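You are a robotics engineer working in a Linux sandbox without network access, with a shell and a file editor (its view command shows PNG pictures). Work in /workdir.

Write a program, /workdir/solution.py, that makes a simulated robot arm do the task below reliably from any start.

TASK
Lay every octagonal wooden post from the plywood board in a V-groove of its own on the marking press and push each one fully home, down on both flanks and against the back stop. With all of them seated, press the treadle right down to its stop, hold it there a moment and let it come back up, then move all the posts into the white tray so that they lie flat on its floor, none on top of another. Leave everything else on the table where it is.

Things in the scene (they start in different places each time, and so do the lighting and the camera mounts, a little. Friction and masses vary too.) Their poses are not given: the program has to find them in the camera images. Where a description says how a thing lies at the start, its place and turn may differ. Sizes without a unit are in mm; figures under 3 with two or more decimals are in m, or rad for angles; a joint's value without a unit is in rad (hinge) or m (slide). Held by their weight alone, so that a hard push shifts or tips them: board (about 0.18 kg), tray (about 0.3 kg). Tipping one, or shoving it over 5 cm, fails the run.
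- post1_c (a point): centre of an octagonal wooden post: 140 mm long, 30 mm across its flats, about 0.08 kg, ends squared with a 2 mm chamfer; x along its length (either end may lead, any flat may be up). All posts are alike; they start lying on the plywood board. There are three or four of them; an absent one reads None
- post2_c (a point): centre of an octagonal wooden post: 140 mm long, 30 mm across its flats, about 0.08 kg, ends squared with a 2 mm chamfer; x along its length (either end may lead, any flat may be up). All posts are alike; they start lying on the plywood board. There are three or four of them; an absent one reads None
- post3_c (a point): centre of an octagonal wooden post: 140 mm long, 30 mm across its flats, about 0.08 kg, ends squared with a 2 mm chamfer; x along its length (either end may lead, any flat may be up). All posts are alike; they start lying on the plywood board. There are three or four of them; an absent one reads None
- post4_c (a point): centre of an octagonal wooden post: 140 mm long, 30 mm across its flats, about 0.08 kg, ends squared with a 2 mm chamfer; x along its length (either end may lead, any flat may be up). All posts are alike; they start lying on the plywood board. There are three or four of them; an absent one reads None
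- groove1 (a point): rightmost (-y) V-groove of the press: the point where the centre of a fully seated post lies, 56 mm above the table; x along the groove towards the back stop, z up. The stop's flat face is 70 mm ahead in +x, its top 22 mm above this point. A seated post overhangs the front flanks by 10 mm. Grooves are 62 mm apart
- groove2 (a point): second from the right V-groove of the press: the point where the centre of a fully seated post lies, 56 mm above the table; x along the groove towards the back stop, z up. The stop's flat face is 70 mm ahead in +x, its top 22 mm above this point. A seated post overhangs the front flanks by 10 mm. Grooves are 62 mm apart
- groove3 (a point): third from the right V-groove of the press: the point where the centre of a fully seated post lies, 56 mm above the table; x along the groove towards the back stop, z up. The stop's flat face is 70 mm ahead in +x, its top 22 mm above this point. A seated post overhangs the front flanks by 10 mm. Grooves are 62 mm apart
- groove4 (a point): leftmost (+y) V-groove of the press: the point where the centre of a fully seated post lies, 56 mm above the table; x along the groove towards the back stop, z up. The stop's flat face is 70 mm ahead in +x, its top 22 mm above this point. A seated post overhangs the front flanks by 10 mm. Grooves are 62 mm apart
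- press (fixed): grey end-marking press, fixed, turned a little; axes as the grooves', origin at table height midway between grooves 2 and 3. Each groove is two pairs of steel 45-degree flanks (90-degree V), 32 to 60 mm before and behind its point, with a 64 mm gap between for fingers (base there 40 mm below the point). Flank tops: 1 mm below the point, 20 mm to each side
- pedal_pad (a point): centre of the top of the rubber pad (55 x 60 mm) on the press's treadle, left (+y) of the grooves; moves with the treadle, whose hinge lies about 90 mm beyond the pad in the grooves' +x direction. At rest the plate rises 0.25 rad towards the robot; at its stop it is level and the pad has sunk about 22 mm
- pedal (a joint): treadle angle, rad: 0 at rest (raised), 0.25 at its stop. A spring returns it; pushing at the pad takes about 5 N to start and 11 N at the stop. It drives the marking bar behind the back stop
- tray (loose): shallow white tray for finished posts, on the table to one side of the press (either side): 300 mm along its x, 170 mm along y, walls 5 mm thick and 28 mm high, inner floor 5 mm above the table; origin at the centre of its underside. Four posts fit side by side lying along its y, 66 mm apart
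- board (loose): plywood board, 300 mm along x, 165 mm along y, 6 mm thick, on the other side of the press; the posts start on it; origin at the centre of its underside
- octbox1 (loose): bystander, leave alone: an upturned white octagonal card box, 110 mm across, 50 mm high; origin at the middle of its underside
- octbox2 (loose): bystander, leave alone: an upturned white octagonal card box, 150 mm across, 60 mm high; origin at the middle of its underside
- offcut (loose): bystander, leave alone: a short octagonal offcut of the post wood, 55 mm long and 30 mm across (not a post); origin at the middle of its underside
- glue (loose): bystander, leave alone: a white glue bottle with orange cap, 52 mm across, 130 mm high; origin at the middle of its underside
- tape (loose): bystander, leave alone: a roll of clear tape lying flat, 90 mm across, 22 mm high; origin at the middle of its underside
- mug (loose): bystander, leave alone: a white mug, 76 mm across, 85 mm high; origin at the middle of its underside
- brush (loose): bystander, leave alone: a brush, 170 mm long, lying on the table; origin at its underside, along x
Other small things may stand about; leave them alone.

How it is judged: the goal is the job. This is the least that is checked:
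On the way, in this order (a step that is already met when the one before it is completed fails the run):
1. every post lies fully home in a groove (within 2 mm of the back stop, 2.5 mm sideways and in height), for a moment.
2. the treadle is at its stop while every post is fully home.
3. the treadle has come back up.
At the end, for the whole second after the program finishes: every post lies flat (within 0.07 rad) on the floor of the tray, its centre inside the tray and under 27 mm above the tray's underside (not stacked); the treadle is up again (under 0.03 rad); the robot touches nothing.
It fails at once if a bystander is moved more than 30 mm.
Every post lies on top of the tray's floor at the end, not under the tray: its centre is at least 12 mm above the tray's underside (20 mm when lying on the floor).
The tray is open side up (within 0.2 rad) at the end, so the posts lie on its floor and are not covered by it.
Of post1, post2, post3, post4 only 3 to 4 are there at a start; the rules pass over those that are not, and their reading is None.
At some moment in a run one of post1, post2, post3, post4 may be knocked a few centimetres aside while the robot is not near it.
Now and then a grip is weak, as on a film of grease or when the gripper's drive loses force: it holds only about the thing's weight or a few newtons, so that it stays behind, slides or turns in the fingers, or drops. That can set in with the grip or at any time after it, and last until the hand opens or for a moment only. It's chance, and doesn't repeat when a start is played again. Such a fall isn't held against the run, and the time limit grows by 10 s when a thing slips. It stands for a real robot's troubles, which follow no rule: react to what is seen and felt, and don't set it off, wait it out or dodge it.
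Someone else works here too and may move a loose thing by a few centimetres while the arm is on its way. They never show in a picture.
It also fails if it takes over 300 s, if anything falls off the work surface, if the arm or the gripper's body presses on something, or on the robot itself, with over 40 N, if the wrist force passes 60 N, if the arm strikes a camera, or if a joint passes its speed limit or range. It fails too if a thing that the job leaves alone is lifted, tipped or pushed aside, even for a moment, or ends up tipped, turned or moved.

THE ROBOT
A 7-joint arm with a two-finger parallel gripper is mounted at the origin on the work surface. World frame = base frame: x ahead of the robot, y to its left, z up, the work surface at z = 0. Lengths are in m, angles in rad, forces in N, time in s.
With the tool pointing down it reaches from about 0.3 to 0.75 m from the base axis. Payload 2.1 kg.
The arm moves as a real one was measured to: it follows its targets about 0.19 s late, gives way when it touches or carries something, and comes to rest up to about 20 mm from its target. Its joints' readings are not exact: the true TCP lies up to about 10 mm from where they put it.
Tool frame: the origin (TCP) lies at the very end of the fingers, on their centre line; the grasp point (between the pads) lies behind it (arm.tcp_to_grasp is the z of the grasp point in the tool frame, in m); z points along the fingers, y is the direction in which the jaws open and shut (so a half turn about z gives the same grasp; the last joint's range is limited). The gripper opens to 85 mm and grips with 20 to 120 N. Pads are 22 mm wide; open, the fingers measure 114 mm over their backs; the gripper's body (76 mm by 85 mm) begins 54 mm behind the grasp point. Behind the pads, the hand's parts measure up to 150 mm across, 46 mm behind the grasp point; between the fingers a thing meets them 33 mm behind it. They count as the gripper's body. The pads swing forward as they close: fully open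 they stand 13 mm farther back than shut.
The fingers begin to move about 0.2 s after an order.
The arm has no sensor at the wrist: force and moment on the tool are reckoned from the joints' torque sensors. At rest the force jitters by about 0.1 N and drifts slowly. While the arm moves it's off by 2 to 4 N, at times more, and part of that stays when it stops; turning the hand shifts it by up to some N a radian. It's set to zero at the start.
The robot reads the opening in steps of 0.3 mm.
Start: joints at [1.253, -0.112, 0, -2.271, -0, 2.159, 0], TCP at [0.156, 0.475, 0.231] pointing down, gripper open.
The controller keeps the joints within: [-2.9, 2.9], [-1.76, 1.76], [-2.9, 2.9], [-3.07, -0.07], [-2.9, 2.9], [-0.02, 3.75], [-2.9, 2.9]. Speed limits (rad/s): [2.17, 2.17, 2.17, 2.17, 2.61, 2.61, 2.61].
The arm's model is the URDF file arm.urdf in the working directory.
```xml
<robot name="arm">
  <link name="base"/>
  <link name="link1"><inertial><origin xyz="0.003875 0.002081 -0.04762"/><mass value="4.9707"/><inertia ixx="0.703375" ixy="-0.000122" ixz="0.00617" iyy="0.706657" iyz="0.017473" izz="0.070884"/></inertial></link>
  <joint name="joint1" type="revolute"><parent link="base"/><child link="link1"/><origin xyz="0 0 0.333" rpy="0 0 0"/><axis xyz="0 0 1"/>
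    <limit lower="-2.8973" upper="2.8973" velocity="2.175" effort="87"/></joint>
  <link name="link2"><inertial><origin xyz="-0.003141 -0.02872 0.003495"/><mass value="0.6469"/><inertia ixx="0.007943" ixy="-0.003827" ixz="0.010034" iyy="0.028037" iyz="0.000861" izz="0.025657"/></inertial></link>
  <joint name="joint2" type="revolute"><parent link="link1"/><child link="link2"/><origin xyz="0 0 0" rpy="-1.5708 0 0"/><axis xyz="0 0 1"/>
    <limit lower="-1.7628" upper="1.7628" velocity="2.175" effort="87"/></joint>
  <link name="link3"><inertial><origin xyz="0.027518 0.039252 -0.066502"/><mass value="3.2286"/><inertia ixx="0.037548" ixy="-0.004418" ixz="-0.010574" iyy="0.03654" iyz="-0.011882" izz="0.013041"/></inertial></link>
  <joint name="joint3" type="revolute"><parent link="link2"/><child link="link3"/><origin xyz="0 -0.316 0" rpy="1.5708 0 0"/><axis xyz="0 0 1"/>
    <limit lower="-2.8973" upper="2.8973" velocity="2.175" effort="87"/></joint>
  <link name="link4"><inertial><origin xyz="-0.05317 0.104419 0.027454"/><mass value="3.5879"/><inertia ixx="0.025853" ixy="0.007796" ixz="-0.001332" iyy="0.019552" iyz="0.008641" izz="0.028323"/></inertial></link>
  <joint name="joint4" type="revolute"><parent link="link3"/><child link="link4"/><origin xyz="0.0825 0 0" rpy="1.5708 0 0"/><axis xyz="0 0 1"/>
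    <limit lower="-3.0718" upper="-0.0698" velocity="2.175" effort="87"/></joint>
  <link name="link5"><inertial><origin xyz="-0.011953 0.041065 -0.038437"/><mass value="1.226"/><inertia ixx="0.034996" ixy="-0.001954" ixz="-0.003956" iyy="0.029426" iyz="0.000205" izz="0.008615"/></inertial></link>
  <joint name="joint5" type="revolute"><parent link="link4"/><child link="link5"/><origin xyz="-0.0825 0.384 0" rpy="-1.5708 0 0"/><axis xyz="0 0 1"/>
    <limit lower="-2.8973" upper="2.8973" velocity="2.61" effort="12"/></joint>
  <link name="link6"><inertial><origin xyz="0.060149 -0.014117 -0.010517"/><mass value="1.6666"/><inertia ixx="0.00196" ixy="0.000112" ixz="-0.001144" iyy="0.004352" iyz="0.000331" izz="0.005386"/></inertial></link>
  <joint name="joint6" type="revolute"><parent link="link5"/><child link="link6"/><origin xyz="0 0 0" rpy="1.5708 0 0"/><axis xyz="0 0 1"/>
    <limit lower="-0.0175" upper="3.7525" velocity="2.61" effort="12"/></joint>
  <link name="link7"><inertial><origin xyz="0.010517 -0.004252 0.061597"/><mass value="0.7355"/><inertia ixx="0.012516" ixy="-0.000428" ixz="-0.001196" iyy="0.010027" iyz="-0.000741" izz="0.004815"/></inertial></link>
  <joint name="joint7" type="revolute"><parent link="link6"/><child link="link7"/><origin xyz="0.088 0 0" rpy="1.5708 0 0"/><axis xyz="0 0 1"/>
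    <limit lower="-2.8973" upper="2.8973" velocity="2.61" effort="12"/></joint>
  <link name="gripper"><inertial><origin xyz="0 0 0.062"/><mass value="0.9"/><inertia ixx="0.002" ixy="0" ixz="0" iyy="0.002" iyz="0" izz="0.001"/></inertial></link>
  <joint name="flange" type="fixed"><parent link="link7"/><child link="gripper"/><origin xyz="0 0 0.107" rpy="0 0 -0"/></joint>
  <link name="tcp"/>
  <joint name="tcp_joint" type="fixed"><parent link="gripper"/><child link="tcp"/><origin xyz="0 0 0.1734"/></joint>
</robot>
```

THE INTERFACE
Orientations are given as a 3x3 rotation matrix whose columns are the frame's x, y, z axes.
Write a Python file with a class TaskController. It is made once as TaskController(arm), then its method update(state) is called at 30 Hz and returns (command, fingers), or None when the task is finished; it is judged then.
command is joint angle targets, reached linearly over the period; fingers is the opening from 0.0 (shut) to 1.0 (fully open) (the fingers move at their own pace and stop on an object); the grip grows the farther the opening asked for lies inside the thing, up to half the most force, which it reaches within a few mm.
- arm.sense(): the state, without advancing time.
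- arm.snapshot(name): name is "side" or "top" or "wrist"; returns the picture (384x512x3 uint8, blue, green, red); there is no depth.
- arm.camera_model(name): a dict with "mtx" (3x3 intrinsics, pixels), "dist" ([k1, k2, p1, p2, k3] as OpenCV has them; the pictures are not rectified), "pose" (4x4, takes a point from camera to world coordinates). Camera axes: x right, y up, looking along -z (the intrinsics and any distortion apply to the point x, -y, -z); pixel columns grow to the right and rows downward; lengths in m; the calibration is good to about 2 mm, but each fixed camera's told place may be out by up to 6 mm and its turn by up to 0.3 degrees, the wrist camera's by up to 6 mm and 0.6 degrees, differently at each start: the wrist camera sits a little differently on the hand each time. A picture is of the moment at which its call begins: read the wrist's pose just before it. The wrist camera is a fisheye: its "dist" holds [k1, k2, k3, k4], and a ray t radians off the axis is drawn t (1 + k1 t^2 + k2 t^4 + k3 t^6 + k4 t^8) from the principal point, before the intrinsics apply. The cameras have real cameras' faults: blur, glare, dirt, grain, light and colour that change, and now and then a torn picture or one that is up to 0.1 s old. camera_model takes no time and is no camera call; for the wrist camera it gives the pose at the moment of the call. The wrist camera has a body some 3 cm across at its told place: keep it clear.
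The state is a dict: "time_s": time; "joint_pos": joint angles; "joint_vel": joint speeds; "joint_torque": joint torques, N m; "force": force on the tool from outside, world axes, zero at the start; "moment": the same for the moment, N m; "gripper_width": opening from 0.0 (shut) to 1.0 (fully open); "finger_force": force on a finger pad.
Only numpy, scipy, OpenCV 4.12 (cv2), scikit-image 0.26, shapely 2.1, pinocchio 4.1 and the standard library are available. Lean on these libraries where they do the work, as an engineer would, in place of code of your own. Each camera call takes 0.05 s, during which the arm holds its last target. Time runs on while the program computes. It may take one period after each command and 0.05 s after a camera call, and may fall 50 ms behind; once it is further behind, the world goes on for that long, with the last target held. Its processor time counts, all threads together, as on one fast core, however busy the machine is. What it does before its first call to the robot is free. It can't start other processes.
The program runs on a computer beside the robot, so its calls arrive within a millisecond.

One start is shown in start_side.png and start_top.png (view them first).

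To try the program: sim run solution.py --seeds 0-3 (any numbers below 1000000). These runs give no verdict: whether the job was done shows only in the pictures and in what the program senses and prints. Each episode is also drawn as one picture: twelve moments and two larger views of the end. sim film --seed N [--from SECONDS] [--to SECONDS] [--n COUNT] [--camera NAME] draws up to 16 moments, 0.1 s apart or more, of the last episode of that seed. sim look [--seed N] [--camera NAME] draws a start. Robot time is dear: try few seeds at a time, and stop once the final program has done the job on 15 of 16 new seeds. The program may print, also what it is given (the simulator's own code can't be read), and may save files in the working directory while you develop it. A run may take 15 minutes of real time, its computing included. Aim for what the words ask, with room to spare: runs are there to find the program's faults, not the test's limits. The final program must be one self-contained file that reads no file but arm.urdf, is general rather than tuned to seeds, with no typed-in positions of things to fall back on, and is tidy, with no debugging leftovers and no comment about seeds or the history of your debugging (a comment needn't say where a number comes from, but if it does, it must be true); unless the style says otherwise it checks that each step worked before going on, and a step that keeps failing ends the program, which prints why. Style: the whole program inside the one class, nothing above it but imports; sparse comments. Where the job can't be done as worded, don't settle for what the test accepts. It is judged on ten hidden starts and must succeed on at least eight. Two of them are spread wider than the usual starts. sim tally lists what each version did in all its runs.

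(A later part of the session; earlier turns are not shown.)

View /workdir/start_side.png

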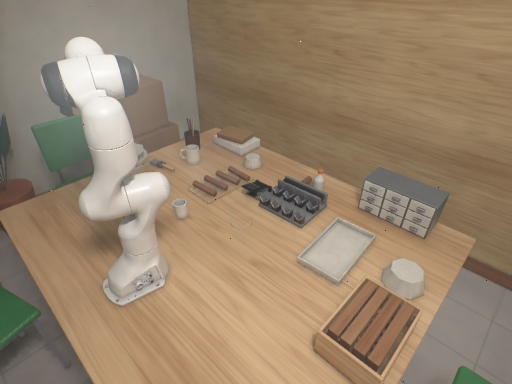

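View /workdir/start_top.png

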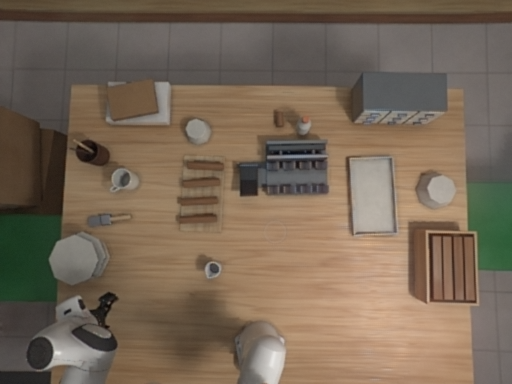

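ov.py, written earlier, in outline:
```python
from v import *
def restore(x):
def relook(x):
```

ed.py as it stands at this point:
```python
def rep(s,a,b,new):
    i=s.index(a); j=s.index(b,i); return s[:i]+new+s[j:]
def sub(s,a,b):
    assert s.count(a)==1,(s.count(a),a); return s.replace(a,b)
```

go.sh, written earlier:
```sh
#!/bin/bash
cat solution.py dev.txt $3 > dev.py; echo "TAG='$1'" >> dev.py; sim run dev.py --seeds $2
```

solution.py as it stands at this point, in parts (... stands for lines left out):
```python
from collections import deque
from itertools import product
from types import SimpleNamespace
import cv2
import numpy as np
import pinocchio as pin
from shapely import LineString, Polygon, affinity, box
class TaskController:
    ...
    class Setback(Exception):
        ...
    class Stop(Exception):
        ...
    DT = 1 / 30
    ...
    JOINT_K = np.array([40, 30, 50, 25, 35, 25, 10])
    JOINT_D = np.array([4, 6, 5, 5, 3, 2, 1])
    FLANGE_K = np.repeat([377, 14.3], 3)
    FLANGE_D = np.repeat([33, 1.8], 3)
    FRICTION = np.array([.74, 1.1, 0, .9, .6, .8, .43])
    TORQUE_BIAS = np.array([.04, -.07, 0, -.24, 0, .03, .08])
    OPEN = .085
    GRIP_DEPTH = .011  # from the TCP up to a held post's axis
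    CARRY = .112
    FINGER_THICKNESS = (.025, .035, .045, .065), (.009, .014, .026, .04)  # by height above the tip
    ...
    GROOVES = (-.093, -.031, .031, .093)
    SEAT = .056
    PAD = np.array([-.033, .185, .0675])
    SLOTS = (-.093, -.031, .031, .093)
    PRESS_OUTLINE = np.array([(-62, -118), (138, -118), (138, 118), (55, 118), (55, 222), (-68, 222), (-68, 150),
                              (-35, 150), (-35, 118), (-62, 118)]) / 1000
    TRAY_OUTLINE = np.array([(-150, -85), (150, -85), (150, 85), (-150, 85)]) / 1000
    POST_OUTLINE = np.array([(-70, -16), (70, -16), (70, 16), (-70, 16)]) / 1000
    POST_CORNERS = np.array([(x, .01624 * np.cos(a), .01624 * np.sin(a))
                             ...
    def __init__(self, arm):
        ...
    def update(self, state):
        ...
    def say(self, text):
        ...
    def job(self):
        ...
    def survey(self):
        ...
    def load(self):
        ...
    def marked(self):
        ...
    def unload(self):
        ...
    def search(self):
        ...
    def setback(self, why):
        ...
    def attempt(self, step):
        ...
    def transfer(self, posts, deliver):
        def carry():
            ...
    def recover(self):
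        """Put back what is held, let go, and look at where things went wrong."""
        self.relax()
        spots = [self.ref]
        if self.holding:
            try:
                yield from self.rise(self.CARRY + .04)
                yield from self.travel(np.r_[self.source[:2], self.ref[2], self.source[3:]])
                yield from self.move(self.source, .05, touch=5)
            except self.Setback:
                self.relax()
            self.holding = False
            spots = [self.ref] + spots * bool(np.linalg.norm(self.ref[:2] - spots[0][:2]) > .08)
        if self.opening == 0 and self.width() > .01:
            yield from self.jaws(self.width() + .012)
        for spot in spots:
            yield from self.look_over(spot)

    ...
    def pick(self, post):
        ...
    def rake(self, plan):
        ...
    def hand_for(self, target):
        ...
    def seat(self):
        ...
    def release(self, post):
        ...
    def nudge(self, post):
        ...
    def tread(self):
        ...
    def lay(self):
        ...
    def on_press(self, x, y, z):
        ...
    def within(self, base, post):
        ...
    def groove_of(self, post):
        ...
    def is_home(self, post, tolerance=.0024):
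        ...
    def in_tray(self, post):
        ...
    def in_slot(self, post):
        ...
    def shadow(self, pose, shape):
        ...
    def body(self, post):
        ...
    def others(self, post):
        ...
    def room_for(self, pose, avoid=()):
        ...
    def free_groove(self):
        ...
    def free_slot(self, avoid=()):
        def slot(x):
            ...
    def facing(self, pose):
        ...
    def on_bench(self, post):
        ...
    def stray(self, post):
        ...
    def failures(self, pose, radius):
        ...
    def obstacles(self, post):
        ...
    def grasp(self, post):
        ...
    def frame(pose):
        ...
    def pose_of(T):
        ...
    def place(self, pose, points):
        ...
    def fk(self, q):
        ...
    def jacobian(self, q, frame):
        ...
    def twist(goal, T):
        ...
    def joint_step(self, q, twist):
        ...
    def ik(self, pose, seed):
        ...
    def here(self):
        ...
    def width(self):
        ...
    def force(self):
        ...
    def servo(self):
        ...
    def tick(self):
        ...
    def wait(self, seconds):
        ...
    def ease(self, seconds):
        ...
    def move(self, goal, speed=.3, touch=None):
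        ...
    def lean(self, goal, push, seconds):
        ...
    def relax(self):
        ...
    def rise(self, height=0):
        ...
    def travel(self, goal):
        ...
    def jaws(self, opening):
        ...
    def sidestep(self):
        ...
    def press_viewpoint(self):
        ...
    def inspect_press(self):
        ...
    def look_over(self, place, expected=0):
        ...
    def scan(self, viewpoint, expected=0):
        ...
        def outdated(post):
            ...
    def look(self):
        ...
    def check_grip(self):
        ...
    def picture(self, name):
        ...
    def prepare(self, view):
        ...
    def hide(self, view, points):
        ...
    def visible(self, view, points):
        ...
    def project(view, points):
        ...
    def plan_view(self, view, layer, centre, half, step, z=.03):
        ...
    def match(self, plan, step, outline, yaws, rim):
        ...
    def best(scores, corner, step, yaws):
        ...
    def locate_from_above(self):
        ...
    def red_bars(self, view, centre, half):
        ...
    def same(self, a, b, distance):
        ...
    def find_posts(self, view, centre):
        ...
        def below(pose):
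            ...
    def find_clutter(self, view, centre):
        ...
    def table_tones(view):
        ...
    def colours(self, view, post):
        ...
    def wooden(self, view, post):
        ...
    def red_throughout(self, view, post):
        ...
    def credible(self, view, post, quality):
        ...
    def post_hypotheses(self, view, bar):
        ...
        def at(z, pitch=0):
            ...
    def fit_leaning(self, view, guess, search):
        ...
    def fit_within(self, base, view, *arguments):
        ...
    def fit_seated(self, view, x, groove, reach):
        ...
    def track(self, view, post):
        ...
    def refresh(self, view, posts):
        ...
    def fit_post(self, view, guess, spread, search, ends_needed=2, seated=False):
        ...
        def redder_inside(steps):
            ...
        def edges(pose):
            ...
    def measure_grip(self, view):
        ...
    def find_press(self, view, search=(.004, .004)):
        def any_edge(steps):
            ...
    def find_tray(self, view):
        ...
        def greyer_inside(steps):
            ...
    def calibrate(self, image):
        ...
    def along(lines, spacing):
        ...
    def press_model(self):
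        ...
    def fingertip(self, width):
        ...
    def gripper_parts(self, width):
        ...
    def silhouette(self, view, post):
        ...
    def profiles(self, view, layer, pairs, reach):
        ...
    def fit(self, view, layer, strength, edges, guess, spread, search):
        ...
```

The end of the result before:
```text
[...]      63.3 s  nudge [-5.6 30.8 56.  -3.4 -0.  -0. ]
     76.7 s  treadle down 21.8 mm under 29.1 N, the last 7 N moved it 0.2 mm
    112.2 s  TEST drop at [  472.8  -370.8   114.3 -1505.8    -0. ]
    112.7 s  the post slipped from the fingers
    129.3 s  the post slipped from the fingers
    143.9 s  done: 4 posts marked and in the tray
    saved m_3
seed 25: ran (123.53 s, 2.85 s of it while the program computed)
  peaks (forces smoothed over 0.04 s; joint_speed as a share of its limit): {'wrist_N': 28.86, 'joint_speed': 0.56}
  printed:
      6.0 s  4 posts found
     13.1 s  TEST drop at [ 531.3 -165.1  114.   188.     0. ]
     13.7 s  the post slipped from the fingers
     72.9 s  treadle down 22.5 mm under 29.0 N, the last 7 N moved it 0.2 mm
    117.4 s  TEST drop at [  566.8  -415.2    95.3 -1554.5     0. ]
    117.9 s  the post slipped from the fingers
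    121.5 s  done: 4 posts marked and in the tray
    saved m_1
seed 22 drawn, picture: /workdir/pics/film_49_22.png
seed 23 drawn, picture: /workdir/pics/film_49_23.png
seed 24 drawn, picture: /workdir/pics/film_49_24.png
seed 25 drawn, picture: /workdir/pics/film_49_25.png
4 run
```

```bash
cd /workdir && sim tally | tail -9
```

```text
version 9, dev.py: 4 runs, on seeds 14-17; peak wrist force 30 N, highest fall 45 mm, largest shift of a thing to be left alone 4 mm
version 10, dev.py: 4 runs, on seeds 18-21; peak wrist force 30 N, highest fall 42 mm, largest shift of a thing to be left alone 4 mm
version 11, solution.py: 4 runs, on seeds 100-103; peak wrist force 30 N, highest fall 40 mm, largest shift of a thing to be left alone 4 mm
version 12, dev.py: 1 runs, on seeds 102; peak wrist force 15 N, highest fall 0 mm, largest shift of a thing to be left alone 0 mm
version 13, solution.py: 6 runs, on seeds 102,104-108; peak wrist force 30 N, highest fall 4 mm, largest shift of a thing to be left alone 8 mm
version 14, dev.py: 2 runs, on seeds 102; peak wrist force 29 N, highest fall 0 mm, largest shift of a thing to be left alone 6 mm
version 15, dev.py: 1 runs, on seeds 102; peak wrist force 28 N, highest fall 2 mm, largest shift of a thing to be left alone 1 mm
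version 16, dev.py: 4 runs, on seeds 22-25; peak wrist force 30 N, highest fall 73 mm, largest shift of a thing to be left alone 3 mm
The program as it stands hasn't run.
```

```bash
cd /workdir && for k in k_0 k_1 l_0; do echo $k; grep -o 'look#[0-9]* .*tray \[[^]]*\] True' d/$k.txt | sed 's/at.*tray//' ; done; cat > t9.py <<'E'
from ov import *
ims=[]
for n in sys.argv[1:]:
    sh=[x for x in load(n)[1] if 'scan' in x and x['hand'][1,3]<-.25]
    for x in (sh[0],sh[-1]):
        v=restore(x); g=cv2.cvtColor(v.image,cv2.COLOR_BGR2GRAY).astype('f4')
        p,_=c.plan_view(v,g,(.49,-.32),(.22,.16),.0007,.007); p=np.nan_to_num(p)
        im=cv2.cvtColor((p*1.4).clip(0,255).astype('u1'),cv2.COLOR_GRAY2BGR)
        for k in range(0,640,50): cv2.line(im,(k,0),(k,460),(0,0,255)); cv2.line(im,(0,k),(640,k),(0,0,255))
        cv2.putText(im,'%s %.0f'%(n,x['t']),(5,20),0,.7,(255,0,0),2); ims.append(im)
sheet(ims,2)
E
python3 t9.py k_0 k_1
```

View /workdir/m.png

```text
k_0
look#21  [420.7 332.    2.6   2.5] True
look#22  [420.  332.    2.8   1.7] True
look#25  [421.  332.7   2.3   2.1] True
look#28  [421.1 333.5   1.7   2.3] True
look#29  [419.7 332.9   2.4   0.6] True
k_1
look#47  [420.7 332.    2.5   2.6] True
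look#48  [420.  332.    2.8   1.6] True
look#51  [420.9 332.7   2.2   2.2] True
look#54  [421.  333.5   1.6   2.6] True
look#55  [419.7 332.9   2.4   0.8] True
l_0
look#25  [420.7 332.1   2.5   2.9] True
look#26  [420.  332.    2.8   1.8] True
look#29  [420.9 332.8   2.2   2.3] True
look#32  [421.1 333.5   1.7   2.4] True
look#33  [419.9 333.6   1.8   1. ] True
```

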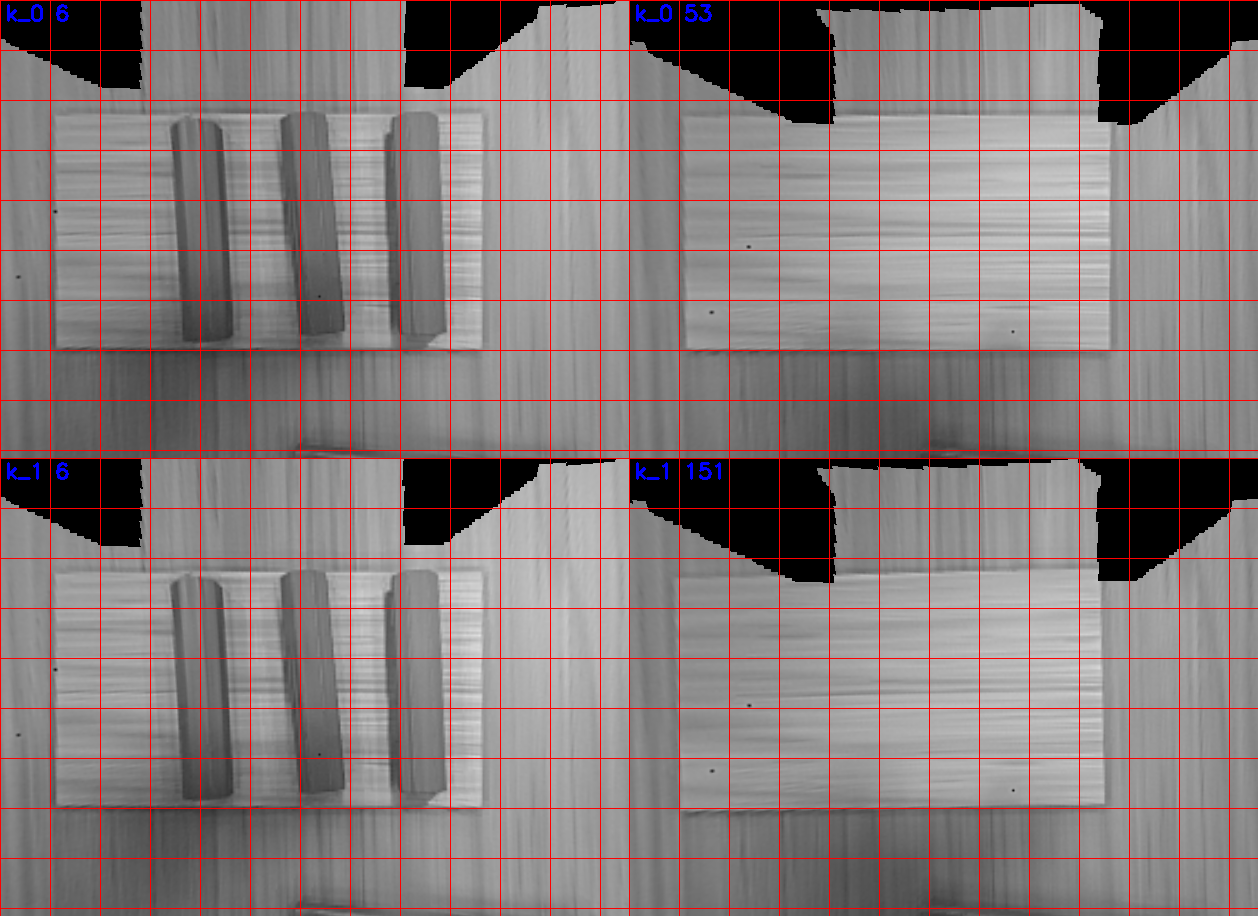

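```bash
cd /workdir && for k in e_0 e_1 e_2 f_0 f_1 f_2 f_3 f_4 f_5; do echo $k $(grep -o 'look#[0-9]* .*tray \[[^]]*\] True' d/$k.txt | sed 's/.*tray//; s/True//' | awk '{gsub(/[][]/,""); printf "(%d %d %d) ",$1,$2,$4}' ); grep SAY d/$k.txt | grep -v 'treadle\|found\|done' | cut -c1-60; done; cat > t10.py <<'E'
from ov import *
for n in sys.argv[1:]:
    A=load(n)[1]; b=[x['board'] for x in A if x['board'] is not None][0]
    sh=[x for x in A if x['name']=='wrist' and x['board'] is not None and not x['holding'] and np.linalg.norm(x['hand'][:2,3]-b[:2])<.15]
    print(n,[(round(x['t']),int(x['hand'][2,3]*1000)) for x in sh])
E
python3 t10.py e_0 e_1 e_2 f_0 f_1 f_2 f_3 f_4 f_5
```

```text
e_0 (395 -326 -12) (395 -332 -5) (395 -330 -5) (395 -329 -4) (395 -327 -4) (395 -331 -5)
 55.0 SAY nudge [-8.  31.3 56.  -1.2 -0.1 -0. ]
e_1 (525 -305 -79) (525 -306 -76) (526 -304 -76) (525 -302 -75) (525 -300 -76) (527 -304 -78)
 65.2 SAY nudge [ -8.9 -30.9  56.    0.9  -0.1   0. ]
e_2 (510 -385 -87) (510 -385 -87) (509 -383 -88) (556 -386 -88) (509 -382 -89) (509 -382 -88) (509 -382 -89) (509 -382 -89) (509 -381 -89) (509 -382 -89) (509 -381 -89) (509 -381 -89) (509 -382 -89) (509 -381 -89) (509 -381 -89) (509 -381 -89)
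 81.6 SAY the post slipped from the fingers
103.8 SAY the wrist camera cannot make out the tray
130.4 SAY the wrist camera cannot make out the tray
147.1 SAY the wrist camera cannot make out the tray
163.8 SAY the wrist camera cannot make out the tray
180.5 SAY the wrist camera cannot make out the tray
197.2 SAY the wrist camera cannot make out the tray
213.9 SAY the wrist camera cannot make out the tray
230.7 SAY the wrist camera cannot make out the tray
247.3 SAY the wrist camera cannot make out the tray
264.0 SAY the wrist camera cannot make out the tray
280.6 SAY the wrist camera cannot make out the tray
297.0 SAY stopped: out of time
f_0 (587 -421 -23) (587 -421 -23) (587 -420 -23) (587 -418 -22) (587 -416 -23) (587 -420 -25)
f_1 (511 327 -66) (512 328 -59) (512 329 -60) (512 331 -59) (511 329 -56) (513 328 -57) (513 328 -58) (511 329 -56)
f_2 (536 346 -39) (537 368 -40) (537 369 -45) (539 370 -45) (539 371 -44) (538 373 -46) (538 371 -45)
 10.4 SAY the post slipped from the fingers
 77.2 SAY the wrist camera cannot make out the tray
115.8 SAY the post slipped from the fingers
f_3 (547 360 -22) (548 360 -21) (549 360 -21) (549 361 -21) (549 362 -22) (548 361 -22)
 81.8 SAY the wrist camera cannot make out the tray
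f_4 (424 257 -62) (424 258 -64) (424 259 -64) (425 260 -63) (425 262 -63) (423 260 -64)
 80.7 SAY the post slipped from the fingers
f_5
e_0 [(6, 169), (21, 56), (33, 56), (45, 55)]
e_1 [(6, 169), (8, 58), (20, 58), (33, 58), (45, 57)]
e_2 [(6, 169), (8, 58), (21, 59), (33, 55), (45, 57)]
f_0 [(6, 169), (8, 52), (21, 57), (33, 56), (45, 56)]
f_1 [(6, 169), (8, 56), (20, 57), (32, 56), (44, 55)]
f_2 [(6, 169), (8, 57), (12, 169), (14, 58), (26, 55), (38, 56), (50, 57)]
f_3 [(6, 169), (8, 58), (20, 58), (32, 57), (44, 56)]
f_4 [(6, 169), (8, 58), (20, 57), (32, 57), (44, 56)]
f_5 [(6, 169), (8, 57), (20, 56), (32, 56), (33, 170), (36, 57), (48, 56), (135, 169), (149, 170)]
grep: d/f_5.txt: No such file or directory
grep: d/f_5.txt: No such file or directory
```

```bash
cd /workdir && python3 - <<'E'
from ed import *
s=open('solution.py').read()
s=sub(s,"""            spots = [self.ref] + spots * bool(np.linalg.norm(self.ref[:2] - spots[0][:2]) > .08)
""","""            far = np.linalg.norm(self.ref[:2] - spots[0][:2]) > .08
            spots = [self.ref, *spots] if far else [self.ref]
""")
open('solution.py','w').write(s)
import re,ast
t=ast.parse(s)
for f in [n.name for n in ast.walk(t) if isinstance(n,ast.FunctionDef)]+re.findall(r'^    ([A-Z_]+) =',s,re.M):
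    if len(re.findall(r'\b'+f+r'\b',s))<2: print('unused',f)
E
sim run solution.py --seeds 200-207 | cut -c1-220
```

```text
unused __init__
unused update
seed 200: ran (115.21 s, 2.01 s of it while the program computed)
  peaks (forces smoothed over 0.04 s; joint_speed as a share of its limit): {'wrist_N': 28.86, 'joint_speed': 0.56}
  printed:
      5.5 s  4 posts found
     63.1 s  treadle down 22.6 mm under 27.9 N, the last 7 N moved it 0.2 mm
    113.5 s  done: 4 posts marked and in the tray
seed 201: ran (132.23 s, 3.5 s of it while the program computed)
  peaks (forces smoothed over 0.04 s; joint_speed as a share of its limit): {'wrist_N': 28.43, 'joint_speed': 0.54}; upsets: ['post3 knocked at 12.7 s']
  printed:
      5.8 s  4 posts found
     35.3 s  the post is not where it was
     42.3 s  the post slipped from the fingers
     78.0 s  treadle down 22.9 mm under 27.6 N, the last 7 N moved it 0.2 mm
    130.4 s  done: 4 posts marked and in the tray
seed 202: ran (95.05 s, 2.13 s of it while the program computed)
  peaks (forces smoothed over 0.04 s; joint_speed as a share of its limit): {'wrist_N': 28.62, 'joint_speed': 0.55}; upsets: ['post1 knocked at 45.6 s']
  printed:
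      5.8 s  3 posts found
     54.9 s  treadle down 23.0 mm under 27.8 N, the last 7 N moved it 0.2 mm
     93.4 s  done: 3 posts marked and in the tray
seed 203: ran (100.77 s, 2.86 s of it while the program computed)
  peaks (forces smoothed over 0.04 s; joint_speed as a share of its limit): {'wrist_N': 28.99, 'joint_speed': 0.56}; upsets: ['post4 knocked at 15.7 s', 'tray was moved 23 mm at 67.8 s']
  printed:
      5.7 s  3 posts found
     20.8 s  the post is not where it was
     57.6 s  treadle down 23.1 mm under 28.5 N, the last 7 N moved it 0.2 mm
     99.0 s  done: 3 posts marked and in the tray
seed 204: ran (126.62 s, 2.91 s of it while the program computed)
  peaks (forces smoothed over 0.04 s; joint_speed as a share of its limit): {'wrist_N': 29.19, 'joint_speed': 0.55}; upsets: ['post1 knocked at 25.5 s']
  printed:
      5.4 s  4 posts found
     33.4 s  the post is not where it was
     67.3 s  treadle down 22.4 mm under 29.7 N, the last 7 N moved it 0.2 mm
     87.8 s  the post slipped from the fingers
    124.9 s  done: 4 posts marked and in the tray
seed 205: ran (132.73 s, 2.7 s of it while the program computed)
  peaks (forces smoothed over 0.04 s; joint_speed as a share of its limit): {'wrist_N': 28.31, 'joint_speed': 0.5}; upsets: ['tray was moved 21 mm at 13.4 s', 'post1 knocked at 14.4 s']
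  printed:
      5.5 s  4 posts found
     22.7 s  the fingers met something on the way down
     44.2 s  a post had to be moved to make room for the fingers
     78.3 s  treadle down 22.9 mm under 28.4 N, the last 7 N moved it 0.2 mm
    131.0 s  done: 4 posts marked and in the tray
seed 206: ran (101.76 s, 2.74 s of it while the program computed)
  peaks (forces smoothed over 0.04 s; joint_speed as a share of its limit): {'wrist_N': 29.22, 'joint_speed': 0.56}; upsets: ['tray was moved 22 mm at 65.1 s', 'post3 knocked at 73.2 s']
  printed:
      6.0 s  3 posts found
     55.4 s  treadle down 22.7 mm under 27.8 N, the last 7 N moved it 0.2 mm
     85.3 s  the post is not where it was
     99.9 s  done: 3 posts marked and in the tray
seed 207: ran (120.71 s, 3.01 s of it while the program computed)
  peaks (forces smoothed over 0.04 s; joint_speed as a share of its limit): {'wrist_N': 29.31, 'joint_speed': 0.56}; upsets: ['tray was moved 16 mm at 13.4 s', 'post3 knocked at 69.7 s']
  printed:
      6.0 s  4 posts found
     64.6 s  treadle down 22.8 mm under 29.3 N, the last 7 N moved it 0.2 mm
    119.1 s  done: 4 posts marked and in the tray
seed 200 drawn, picture: /workdir/pics/film_57_200.png
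seed 201 drawn, picture: /workdir/pics/film_57_201.png
seed 202 drawn, picture: /workdir/pics/film_57_202.png
seed 203 drawn, picture: /workdir/pics/film_57_203.png
seed 204 drawn, picture: /workdir/pics/film_57_204.png
seed 205 drawn, picture: /workdir/pics/film_57_205.png
seed 206 drawn, picture: /workdir/pics/film_57_206.png
seed 207 drawn, picture: /workdir/pics/film_57_207.png
8 run
```

```bash
cd /workdir && sim run solution.py --seeds 208-215 | cut -c1-220; sim tally | tail -1
```

View /workdir/pics/film_57_205.png

```text
seed 208: ran (122.89 s, 2.06 s of it while the program computed)
  peaks (forces smoothed over 0.04 s; joint_speed as a share of its limit): {'wrist_N': 28.04, 'joint_speed': 0.5}; upsets: ['post1 knocked at 33.4 s']
  printed:
      5.5 s  4 posts found
     71.3 s  treadle down 23.2 mm under 27.1 N, the last 7 N moved it 0.3 mm
    121.2 s  done: 4 posts marked and in the tray
seed 209: ran (115.61 s, 1.88 s of it while the program computed)
  peaks (forces smoothed over 0.04 s; joint_speed as a share of its limit): {'wrist_N': 28.1, 'joint_speed': 0.52}
  printed:
      5.7 s  4 posts found
     64.7 s  treadle down 23.2 mm under 26.7 N, the last 7 N moved it 0.3 mm
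    113.9 s  done: 4 posts marked and in the tray
seed 210: ran (121.13 s, 1.73 s of it while the program computed)
  peaks (forces smoothed over 0.04 s; joint_speed as a share of its limit): {'wrist_N': 28.31, 'joint_speed': 0.53}; upsets: ['tray was moved 23 mm at 14.7 s', 'post2 knocked at 45.2 s']
  printed:
      5.5 s  4 posts found
     47.3 s  the post is not where it was
     67.9 s  treadle down 23.6 mm under 27.4 N, the last 7 N moved it 0.2 mm
    119.4 s  done: 4 posts marked and in the tray
seed 211: ran (151.57 s, 4.75 s of it while the program computed)
  peaks (forces smoothed over 0.04 s; joint_speed as a share of its limit): {'wrist_N': 28.63, 'joint_speed': 0.51}; upsets: ['tray was moved 22 mm at 13.5 s', 'post4 knocked at 30.0 s']
  printed:
      5.5 s  4 posts found
     39.5 s  the post has turned in the fingers
     79.5 s  treadle down 22.6 mm under 28.2 N, the last 7 N moved it 0.3 mm
     93.6 s  the post met something above the tray's floor
    149.8 s  done: 4 posts marked and in the tray
seed 212: ran (122.92 s, 1.85 s of it while the program computed)
  peaks (forces smoothed over 0.04 s; joint_speed as a share of its limit): {'wrist_N': 27.97, 'joint_speed': 0.49}
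  printed:
      6.2 s  4 posts found
     64.4 s  treadle down 22.8 mm under 28.5 N, the last 7 N moved it 0.3 mm
    107.3 s  the post slipped from the fingers
    121.3 s  done: 4 posts marked and in the tray
seed 213: ran (118.71 s, 1.81 s of it while the program computed)
  peaks (forces smoothed over 0.04 s; joint_speed as a share of its limit): {'wrist_N': 28.4, 'joint_speed': 0.57}
  printed:
      6.2 s  4 posts found
     65.2 s  treadle down 22.8 mm under 26.6 N, the last 7 N moved it 0.2 mm
    116.9 s  done: 4 posts marked and in the tray
seed 214: ran (213.39 s, 22.01 s of it while the program computed)
  peaks (forces smoothed over 0.04 s; joint_speed as a share of its limit): {'wrist_N': 28.73, 'joint_speed': 0.55}; upsets: ['post4 knocked at 23.3 s', 'tray was moved 24 mm at 61.3 s']
  printed:
      5.6 s  3 posts found
     10.2 s  the jaws did not close on a post
     28.2 s  a place is out of reach
     65.5 s  treadle down 23.2 mm under 26.7 N, the last 7 N moved it 0.2 mm
     68.9 s  the marking is not confirmed
     81.2 s  a post had to be moved to make room for the fingers
    101.4 s  a post had to be moved to make room for the fingers
    131.5 s  treadle down 23.2 mm under 27.2 N, the last 7 N moved it 0.2 mm
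    134.9 s  the marking is not confirmed
    152.6 s  the fingers met something on the way down
    168.6 s  treadle down 22.8 mm under 28.1 N, the last 7 N moved it 0.2 mm
    186.1 s  the post is not where it was
    211.6 s  done: 3 posts marked and in the tray
seed 215: ran (117.74 s, 1.48 s of it while the program computed)
  peaks (forces smoothed over 0.04 s; joint_speed as a share of its limit): {'wrist_N': 28.66, 'joint_speed': 0.51}; upsets: ['tray was moved 25 mm at 12.6 s', 'post1 knocked at 59.7 s']
  printed:
      5.4 s  4 posts found
     63.9 s  treadle down 22.7 mm under 29.1 N, the last 7 N moved it 0.2 mm
    116.2 s  done: 4 posts marked and in the tray
seed 208 drawn, picture: /workdir/pics/film_65_208.png
seed 209 drawn, picture: /workdir/pics/film_65_209.png
seed 210 drawn, picture: /workdir/pics/film_65_210.png
seed 211 drawn, picture: /workdir/pics/film_65_211.png
seed 212 drawn, picture: /workdir/pics/film_65_212.png
seed 213 drawn, picture: /workdir/pics/film_65_213.png
seed 214 drawn, picture: /workdir/pics/film_65_214.png
seed 215 drawn, picture: /workdir/pics/film_65_215.png
8 run
version 17, solution.py as it stands: 16 runs, on seeds 200-215; peak wrist force 29 N, highest fall 1 mm, largest shift of a thing to be left alone 19 mm
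```

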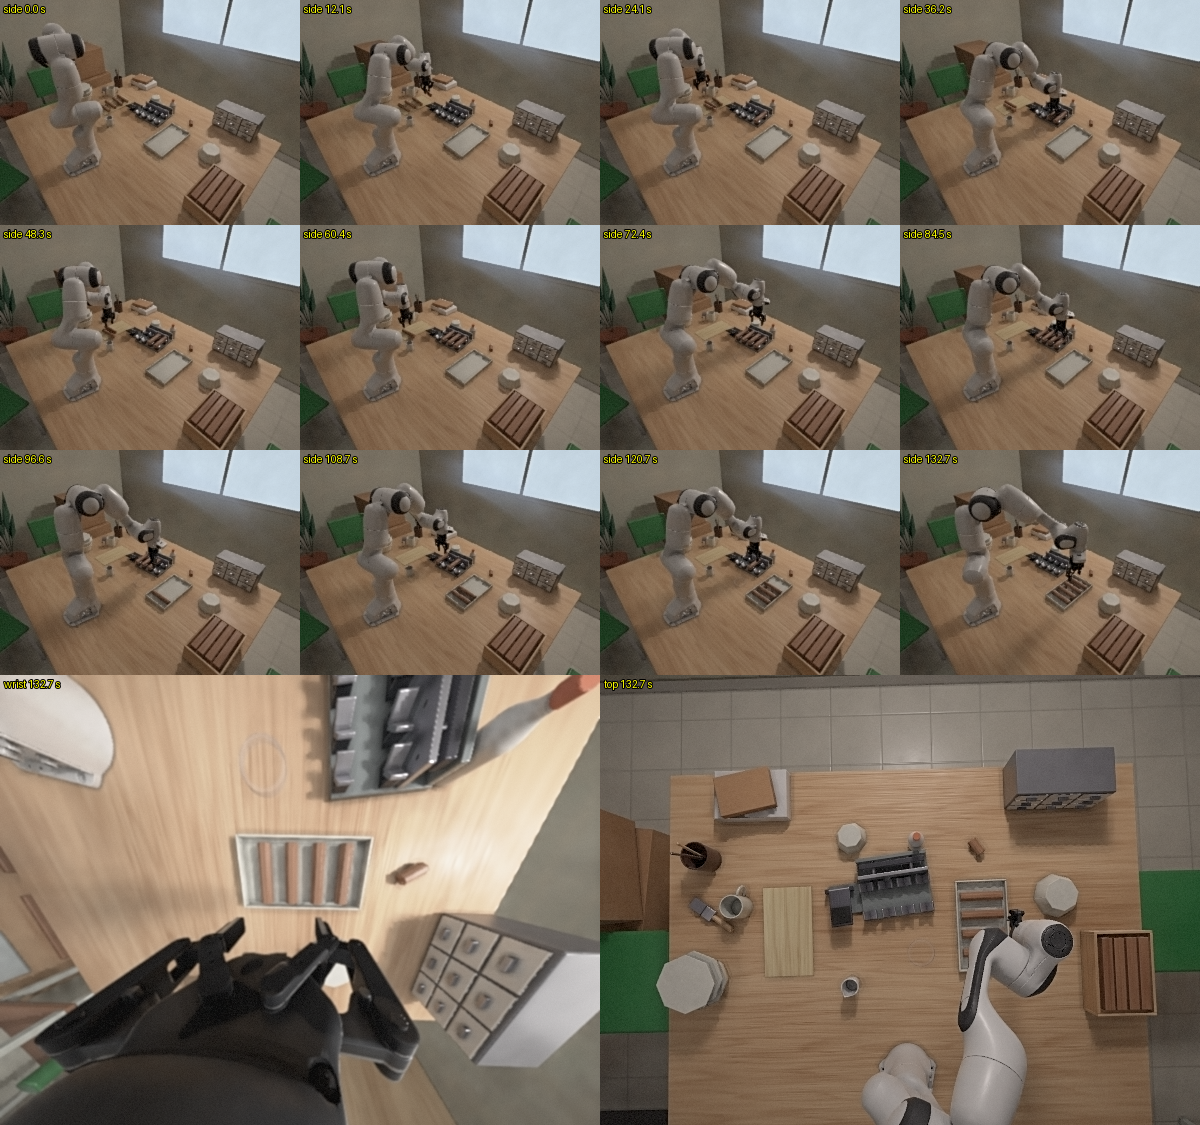

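View /workdir/pics/film_65_214.png

```bash
cd /workdir && cp solution.py v17.py; ./go.sh n 214 | cut -c1-200; sim tally | tail -2; cut -c1-200 d/n_0.txt | head -90
```

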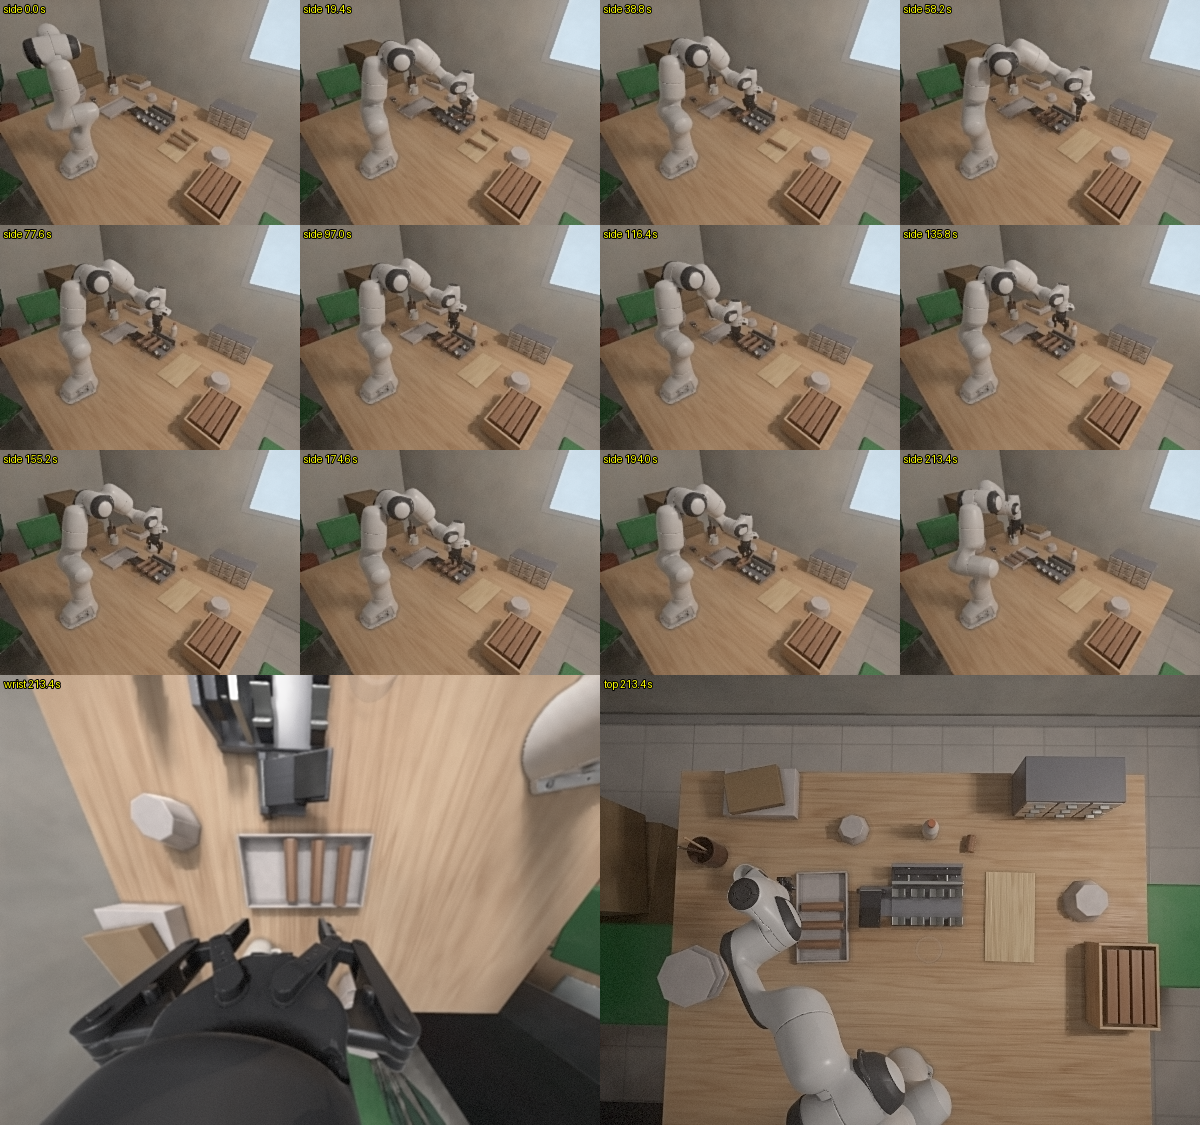

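```text
seed 214: ran (151.81 s, 10.41 s of it while the program computed)
  peaks (forces smoothed over 0.04 s; joint_speed as a share of its limit): {'wrist_N': 28.61, 'joint_speed': 0.55}; upsets: ['post4 knocked at 32.2 s', 'tray was moved 24 mm at 90.2 s']
  printed:
      5.6 s  3 posts found
     48.7 s  nudge [-18.8  31.2  55.9   0.1  -0.    0. ]
     55.2 s  nudge [-21.9  91.9  56.    0.9  -0.1  -0. ]
     61.8 s  nudge [-21.6  92.1  56.    0.7  -0.   -0. ]
     94.4 s  treadle down 22.9 mm under 28.5 N, the last 7 N moved it 0.2 mm
     97.8 s  the marking is not confirmed
    109.1 s  treadle down 22.9 mm under 28.2 N, the last 7 N moved it 0.2 mm
    149.6 s  done: 3 posts marked and in the tray
    saved n_0
seed 214 drawn, picture: /workdir/pics/film_66_214.png
1 run
version 17, solution.py as it stands: 16 runs, on seeds 200-215; peak wrist force 29 N, highest fall 1 mm, largest shift of a thing to be left alone 19 mm
version 18, dev.py: 1 runs, on seeds 214; peak wrist force 29 N, highest fall 1 mm, largest shift of a thing to be left alone 0 mm
  3.1 mount [4.3 2.  1.1]
  5.6 look#3 at [  535.5  -395.5   170.  -1570.8     0. ] press [539.7 -67.5   0.7 -24.5   0.4   0.5] tray [480. 300.   0.  60.] False grip  known 0
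  5.6       loose [ 477.  -349.1   23.1 1612.2    0.3] q 1.00
  5.6       loose [ 542.1 -343.8   23.8 1472.5    0.1] q 1.00
  5.6       loose [ 612.3 -364.5   24.5 1472.1    0.1] q 0.96
  5.6 SAY 3 posts found
  8.1 look#4 at [  477.   -349.1    59.1 -1529.4     0. ] press [539.7 -67.5   0.7 -24.5   0.4   0.5] tray [480. 300.   0.  60.] False grip  known 3
  8.1       loose [ 541.5 -339.5   23.4 1478.5    0.9]
  8.1       loose [ 475.1 -350.6   22.9 1616.8    0.3]
 13.9 look#6 at [537.8  25.9  96.2 -24.   -0. ] press [536.7 -68.7   1.8 -24.3  -3.5  -0.2] tray [480. 300.   0.  60.] False grip [-1.8 -0.3  9.7 -4.4 -6.7] known 2
 21.0 look#7 at [  612.3  -364.5    60.5 -1669.5     0. ] press [536.7 -68.7   1.8 -24.3  -3.5  -0.2] tray [480. 300.   0.  60.] False grip  known 3
 21.0       loose [ 540.9 -340.1   23.  1472.3    2.6]
 21.0       loose [ 613.2 -361.2   24.3 1438.9    1.5]
 26.9 look#9 at [530.5 -37.   97.3 -20.3  -0. ] press [538.7 -69.1   1.5 -22.9  -2.9   3.9] tray [480. 300.   0.  60.] False grip [ 0.3 -0.6 10.2 -3.5 -2.9] known 2
 34.1 look#10 at [  540.9  -340.1    59.  -1669.3     0. ] press [538.7 -69.1   1.5 -22.9  -2.9   3.9] tray [480. 300.   0.  60.] False grip  known 3
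 34.1       loose [ 540.2 -342.4   22.9 1473.3    3.2]
 40.0 look#12 at [532.2 -99.7  96.6 -17.2  -0. ] press [540.  -69.6   1.8 -23.1  -1.8   5. ] tray [480. 300.   0.  60.] False grip [-0.7 -0.9 10.9 -6.6 -4.3] known 2
 46.2 look#13 at [  550.5  -370.5   170.  -1570.8     0. ] press [540.  -69.6   1.8 -23.1  -1.8   5. ] tray [480. 300.   0.  60.] False grip  known 3
 48.7 look#14 at [600.2 -51.7 152.  -23.1   0. ] press [539.6 -67.6   0.9 -24.7  -1.4   2.6] tray [480. 300.   0.  60.] False grip  known 3
 48.7       groove [-18.8   0.2  -0.1   0.1  -0. ] q 1.11
 48.7       groove [-0.6 -0.3 -0.   0.3 -0.1] q 1.07
 48.7       groove [-21.9  -1.1  -0.    0.9  -0.1] q 0.91
 48.7       loose [ 491.7 -123.3   42.4 1515.7 -295.6] q 0.69
 48.7 SAY nudge [-18.8  31.2  55.9   0.1  -0.    0. ]
 55.2 SAY nudge [-21.9  91.9  56.    0.9  -0.1  -0. ]
 61.8 look#15 at [599.9 -49.5 151.  -24.7   0. ] press [539.7 -67.6   0.7 -24.4  -2.2   2.5] tray [480. 300.   0.  60.] False grip  known 3
 61.8       groove [-0.5 -0.2 -0.  -0.1 -0.1] q 1.12
 61.8       groove [-0.7  0.2 -0.1  3.9  0. ] q 1.08
 61.8       groove [-21.6  -0.9   0.    0.7  -0. ] q 0.95
 61.8       loose [ 488.6 -125.9   24.7 1552.6 -145.3] q 0.68
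 61.8 SAY nudge [-21.6  92.1  56.    0.7  -0.   -0. ]
 69.9 look#16 at [599.8 -49.4 150.9 -24.4   0. ] press [539.6 -67.5   0.7 -24.7  -1.5   2.6] tray [480. 300.   0.  60.] False grip  known 3
 69.9       groove [-0.7  0.2 -0.1  3.9  0. ] q 1.14
 69.9       groove [-0.5 -0.3 -0.   0.  -0.1] q 1.11
 69.9       groove [-21.6  -0.9   0.    0.8  -0.1] q 0.95
 69.9       loose [ 700.1  -59.3   16.2 1550.9    0. ] q 0.86
 69.9       loose [ 487.8 -126.3   21.3 1563.6 -112.6] q 0.66
 72.5 look#17 at [749.9 -55.  170.   86.2   0. ] press [539.6 -67.5   0.7 -24.7  -1.5   2.6] tray [480. 300.   0.  60.] False grip  known 4
 75.1 look#18 at [599.9 -49.4 150.8 -24.7   0. ] press [539.7 -67.7   0.7 -24.5  -1.5   2.9] tray [480. 300.   0.  60.] False grip  known 3
 75.1       groove [-0.6 -0.1 -0.  -0.2 -0.1] q 1.11
 75.1       groove [-0.6 -0.4  0.  -0.9 -0. ] q 0.94
 75.1       loose [ 543.7   20.2   73.8 3175.1 -243.6] q 0.82
 75.1       loose [ 489.6 -127.3    8.9 1535.9  107. ] q 0.66
 76.9 look#19 at [600.  -49.6 150.9 -24.5   0. ] press [539.7 -67.7   0.8 -24.8  -1.2   2.8] tray [480. 300.   0.  60.] False grip  known 3
 76.9       groove [-0.6 -0.2 -0.  -0.4 -0.1] q 1.11
 76.9       groove [-0.6 -0.2  0.   1.4  0. ] q 0.94
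 76.9       loose [ 543.4   20.8   70.2 3166.9 -179.9] q 0.85
 76.9       loose [ 489.6 -126.9    9.6 1534.3  103.9] q 0.66
 79.2 look#20 at [541.4  21.7 118.8  25.3 179.9] press [536.9 -69.9   1.6 -24.5  -1.8  -0.6] tray [480. 300.   0.  60.] False grip  known 3
 79.2       groove [-0.5  0.4 -0.1  0.1 -0.1]
 79.2       loose [ 539.5   23.6   70.  3101.1 -178.1]
 83.4 look#22 at [530.9  23.7 101.5 -32.5 209.6] press [536.4 -69.9   1.4 -24.4  -0.9  -1. ] tray [480. 300.   0.  60.] False grip [   0.8   -0.3    6.1   10.1 -210.3] known 2
 88.4 look#23 at [596.7 -51.2 151.4 -24.4   0. ] press [539.7 -67.7   0.7 -24.4  -1.1   2.7] tray [480. 300.   0.  60.] False grip  known 3
 88.4       groove [-0.7  0.4 -0.1  4.2 -0. ] q 1.14
 88.4       groove [-0.5 -0.4 -0.  -0.1 -0.1] q 1.07
 88.4       groove [-1.1 -0.3  0.  -0.9 -0.1] q 0.86
 88.4       loose [ 490.4 -124.4   36.  1536.  -220.4] q 0.67
 94.4 SAY treadle down 22.9 mm under 28.5 N, the last 7 N moved it 0.2 mm
 97.8 look#24 at [600.  -49.6 150.9 -24.4   0. ] press [539.7 -67.6   0.7 -24.4  -1.5   2.9] tray [480. 300.   0.  60.] False grip  known 3
 97.8       groove [-0.7  0.2 -0.1  3.3 -0. ] q 1.12
 97.8       groove [-0.6 -0.4 -0.   0.1 -0.1] q 1.05
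 97.8       groove [-21.6  -0.9   0.    0.7  -0. ] q 0.91
 97.8       loose [ 490.5 -124.3   32.9 1526.  -249.9] q 0.61
 97.8 SAY the marking is not confirmed
100.5 look#25 at [  580.5  -370.5   170.  -1570.8     0. ] press [539.7 -67.6   0.7 -24.4  -1.5   2.9] tray [480. 300.   0.  60.] False grip  known 3
103.0 look#26 at [600.7 -19.5 150.9 -24.4   0. ] press [538.9 -67.6   0.7 -24.7  -1.5   3. ] tray [480. 300.   0.  60.] False grip  known 3
103.0       groove [-1.1  0.7 -0.1 -0.7 -0.1] q 1.15
103.0       groove [-0.6 -0.1 -0.1  1.9 -0. ] q 1.00
103.0       groove [-0.5 -0.4  0.  -0.5 -0.1] q 0.97
103.0       loose [537.5 181.6  21.6  10.   -0.1] q 0.65
103.0       loose [ 677.3  -36.2   48.8 1511.3   57.4] q 0.61
109.1 SAY treadle down 22.9 mm under 28.2 N, the last 7 N moved it 0.2 mm
112.3 look#27 at [599.9 -19.5 150.9 -24.7   0. ] press [538.9 -67.5   0.5 -24.3  -1.3   2.8] tray [480. 300.   0.  60.] False grip  known 3
112.3       groove [-1.   0.8 -0.1 -0.6 -0.1] q 1.15
112.3       groove [-0.6 -0.4  0.   1.4 -0. ] q 0.99
112.3       groove [-0.5 -0.5  0.  -1.5 -0.2] q 0.96
112.3       loose [ 490.  -122.2   32.5 1531.7 -166.4] q 0.63
114.8 look#28 at [540.1  26.1  92.7 -25.    0. ] press [536.7 -68.9   2.2 -22.8  -0.6   1. ] tray [480. 300.   0.  60.] False grip  known 3
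114.8       groove [-2.   0.5 -0.1 -1.5 -0.1]
114.8       groove [-0.7 -0.4  0.1 -1.9 -0.1]
120.5 look#30 at [ 386.   303.3   63.4 1628.1    0. ] press [536.7 -68.9   2.2 -22.8  -0.6   1. ] tray [501.9 280.8   3.3   3.8] True grip [  0.5  -0.9   5.4   1.9 -18. ] known 2
122.8 look#31 at [ 408.   280.    65.9 1572.7   -0. ] press [536.7 -68.9   2.2 -22.8  -0.6   1. ] tray [503.3 280.8   3.3   5. ] True grip [ -6.6  -0.8   5.8   2.5 -17.1] known 2
128.3 look#32 at [537.6 -99.3  92.5 -25.9   0. ] press [540.1 -69.7   1.6 -23.3  -2.3   4.5] tray [503.3 280.8   3.3   5. ] False grip  known 3
128.3       groove [-13.1  -0.4   0.   -1.    0. ]
128.3       groove [-3.5  0.1 -0.1  1.8  0. ]
134.2 look#34 at [ 471.9  276.9   68.  1577.6   -0. ] press [540.1 -69.7   1.6 -23.3  -2.3   4.5] tray [503.8 282.    2.4   6. ] True grip [-5.6 -0.4 10.  -1.2 -5.8] known 2
134.2       tray [ -93.7   10.2   19.6 1570.5   -0.9]
139.7 look#35 at [527.6 -39.1  93.7 -24.4   0. ] press [538.6 -69.3   1.4 -23.3  -2.9   4.9] tray [503.8 282.    2.4   6. ] False grip  known 3
139.7       groove [-5.4  0.1 -0.1  4.  -0. ]
145.4 look#37 at [ 534.6  281.5   66.7 1577.1   -0. ] press [538.6 -69.3   1.4 -23.3  -2.9   4.9] tray [503.8 283.4   2.    6.8] True grip [-7.1 -0.2 10.4 -3.4 -4. ] known 2
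```

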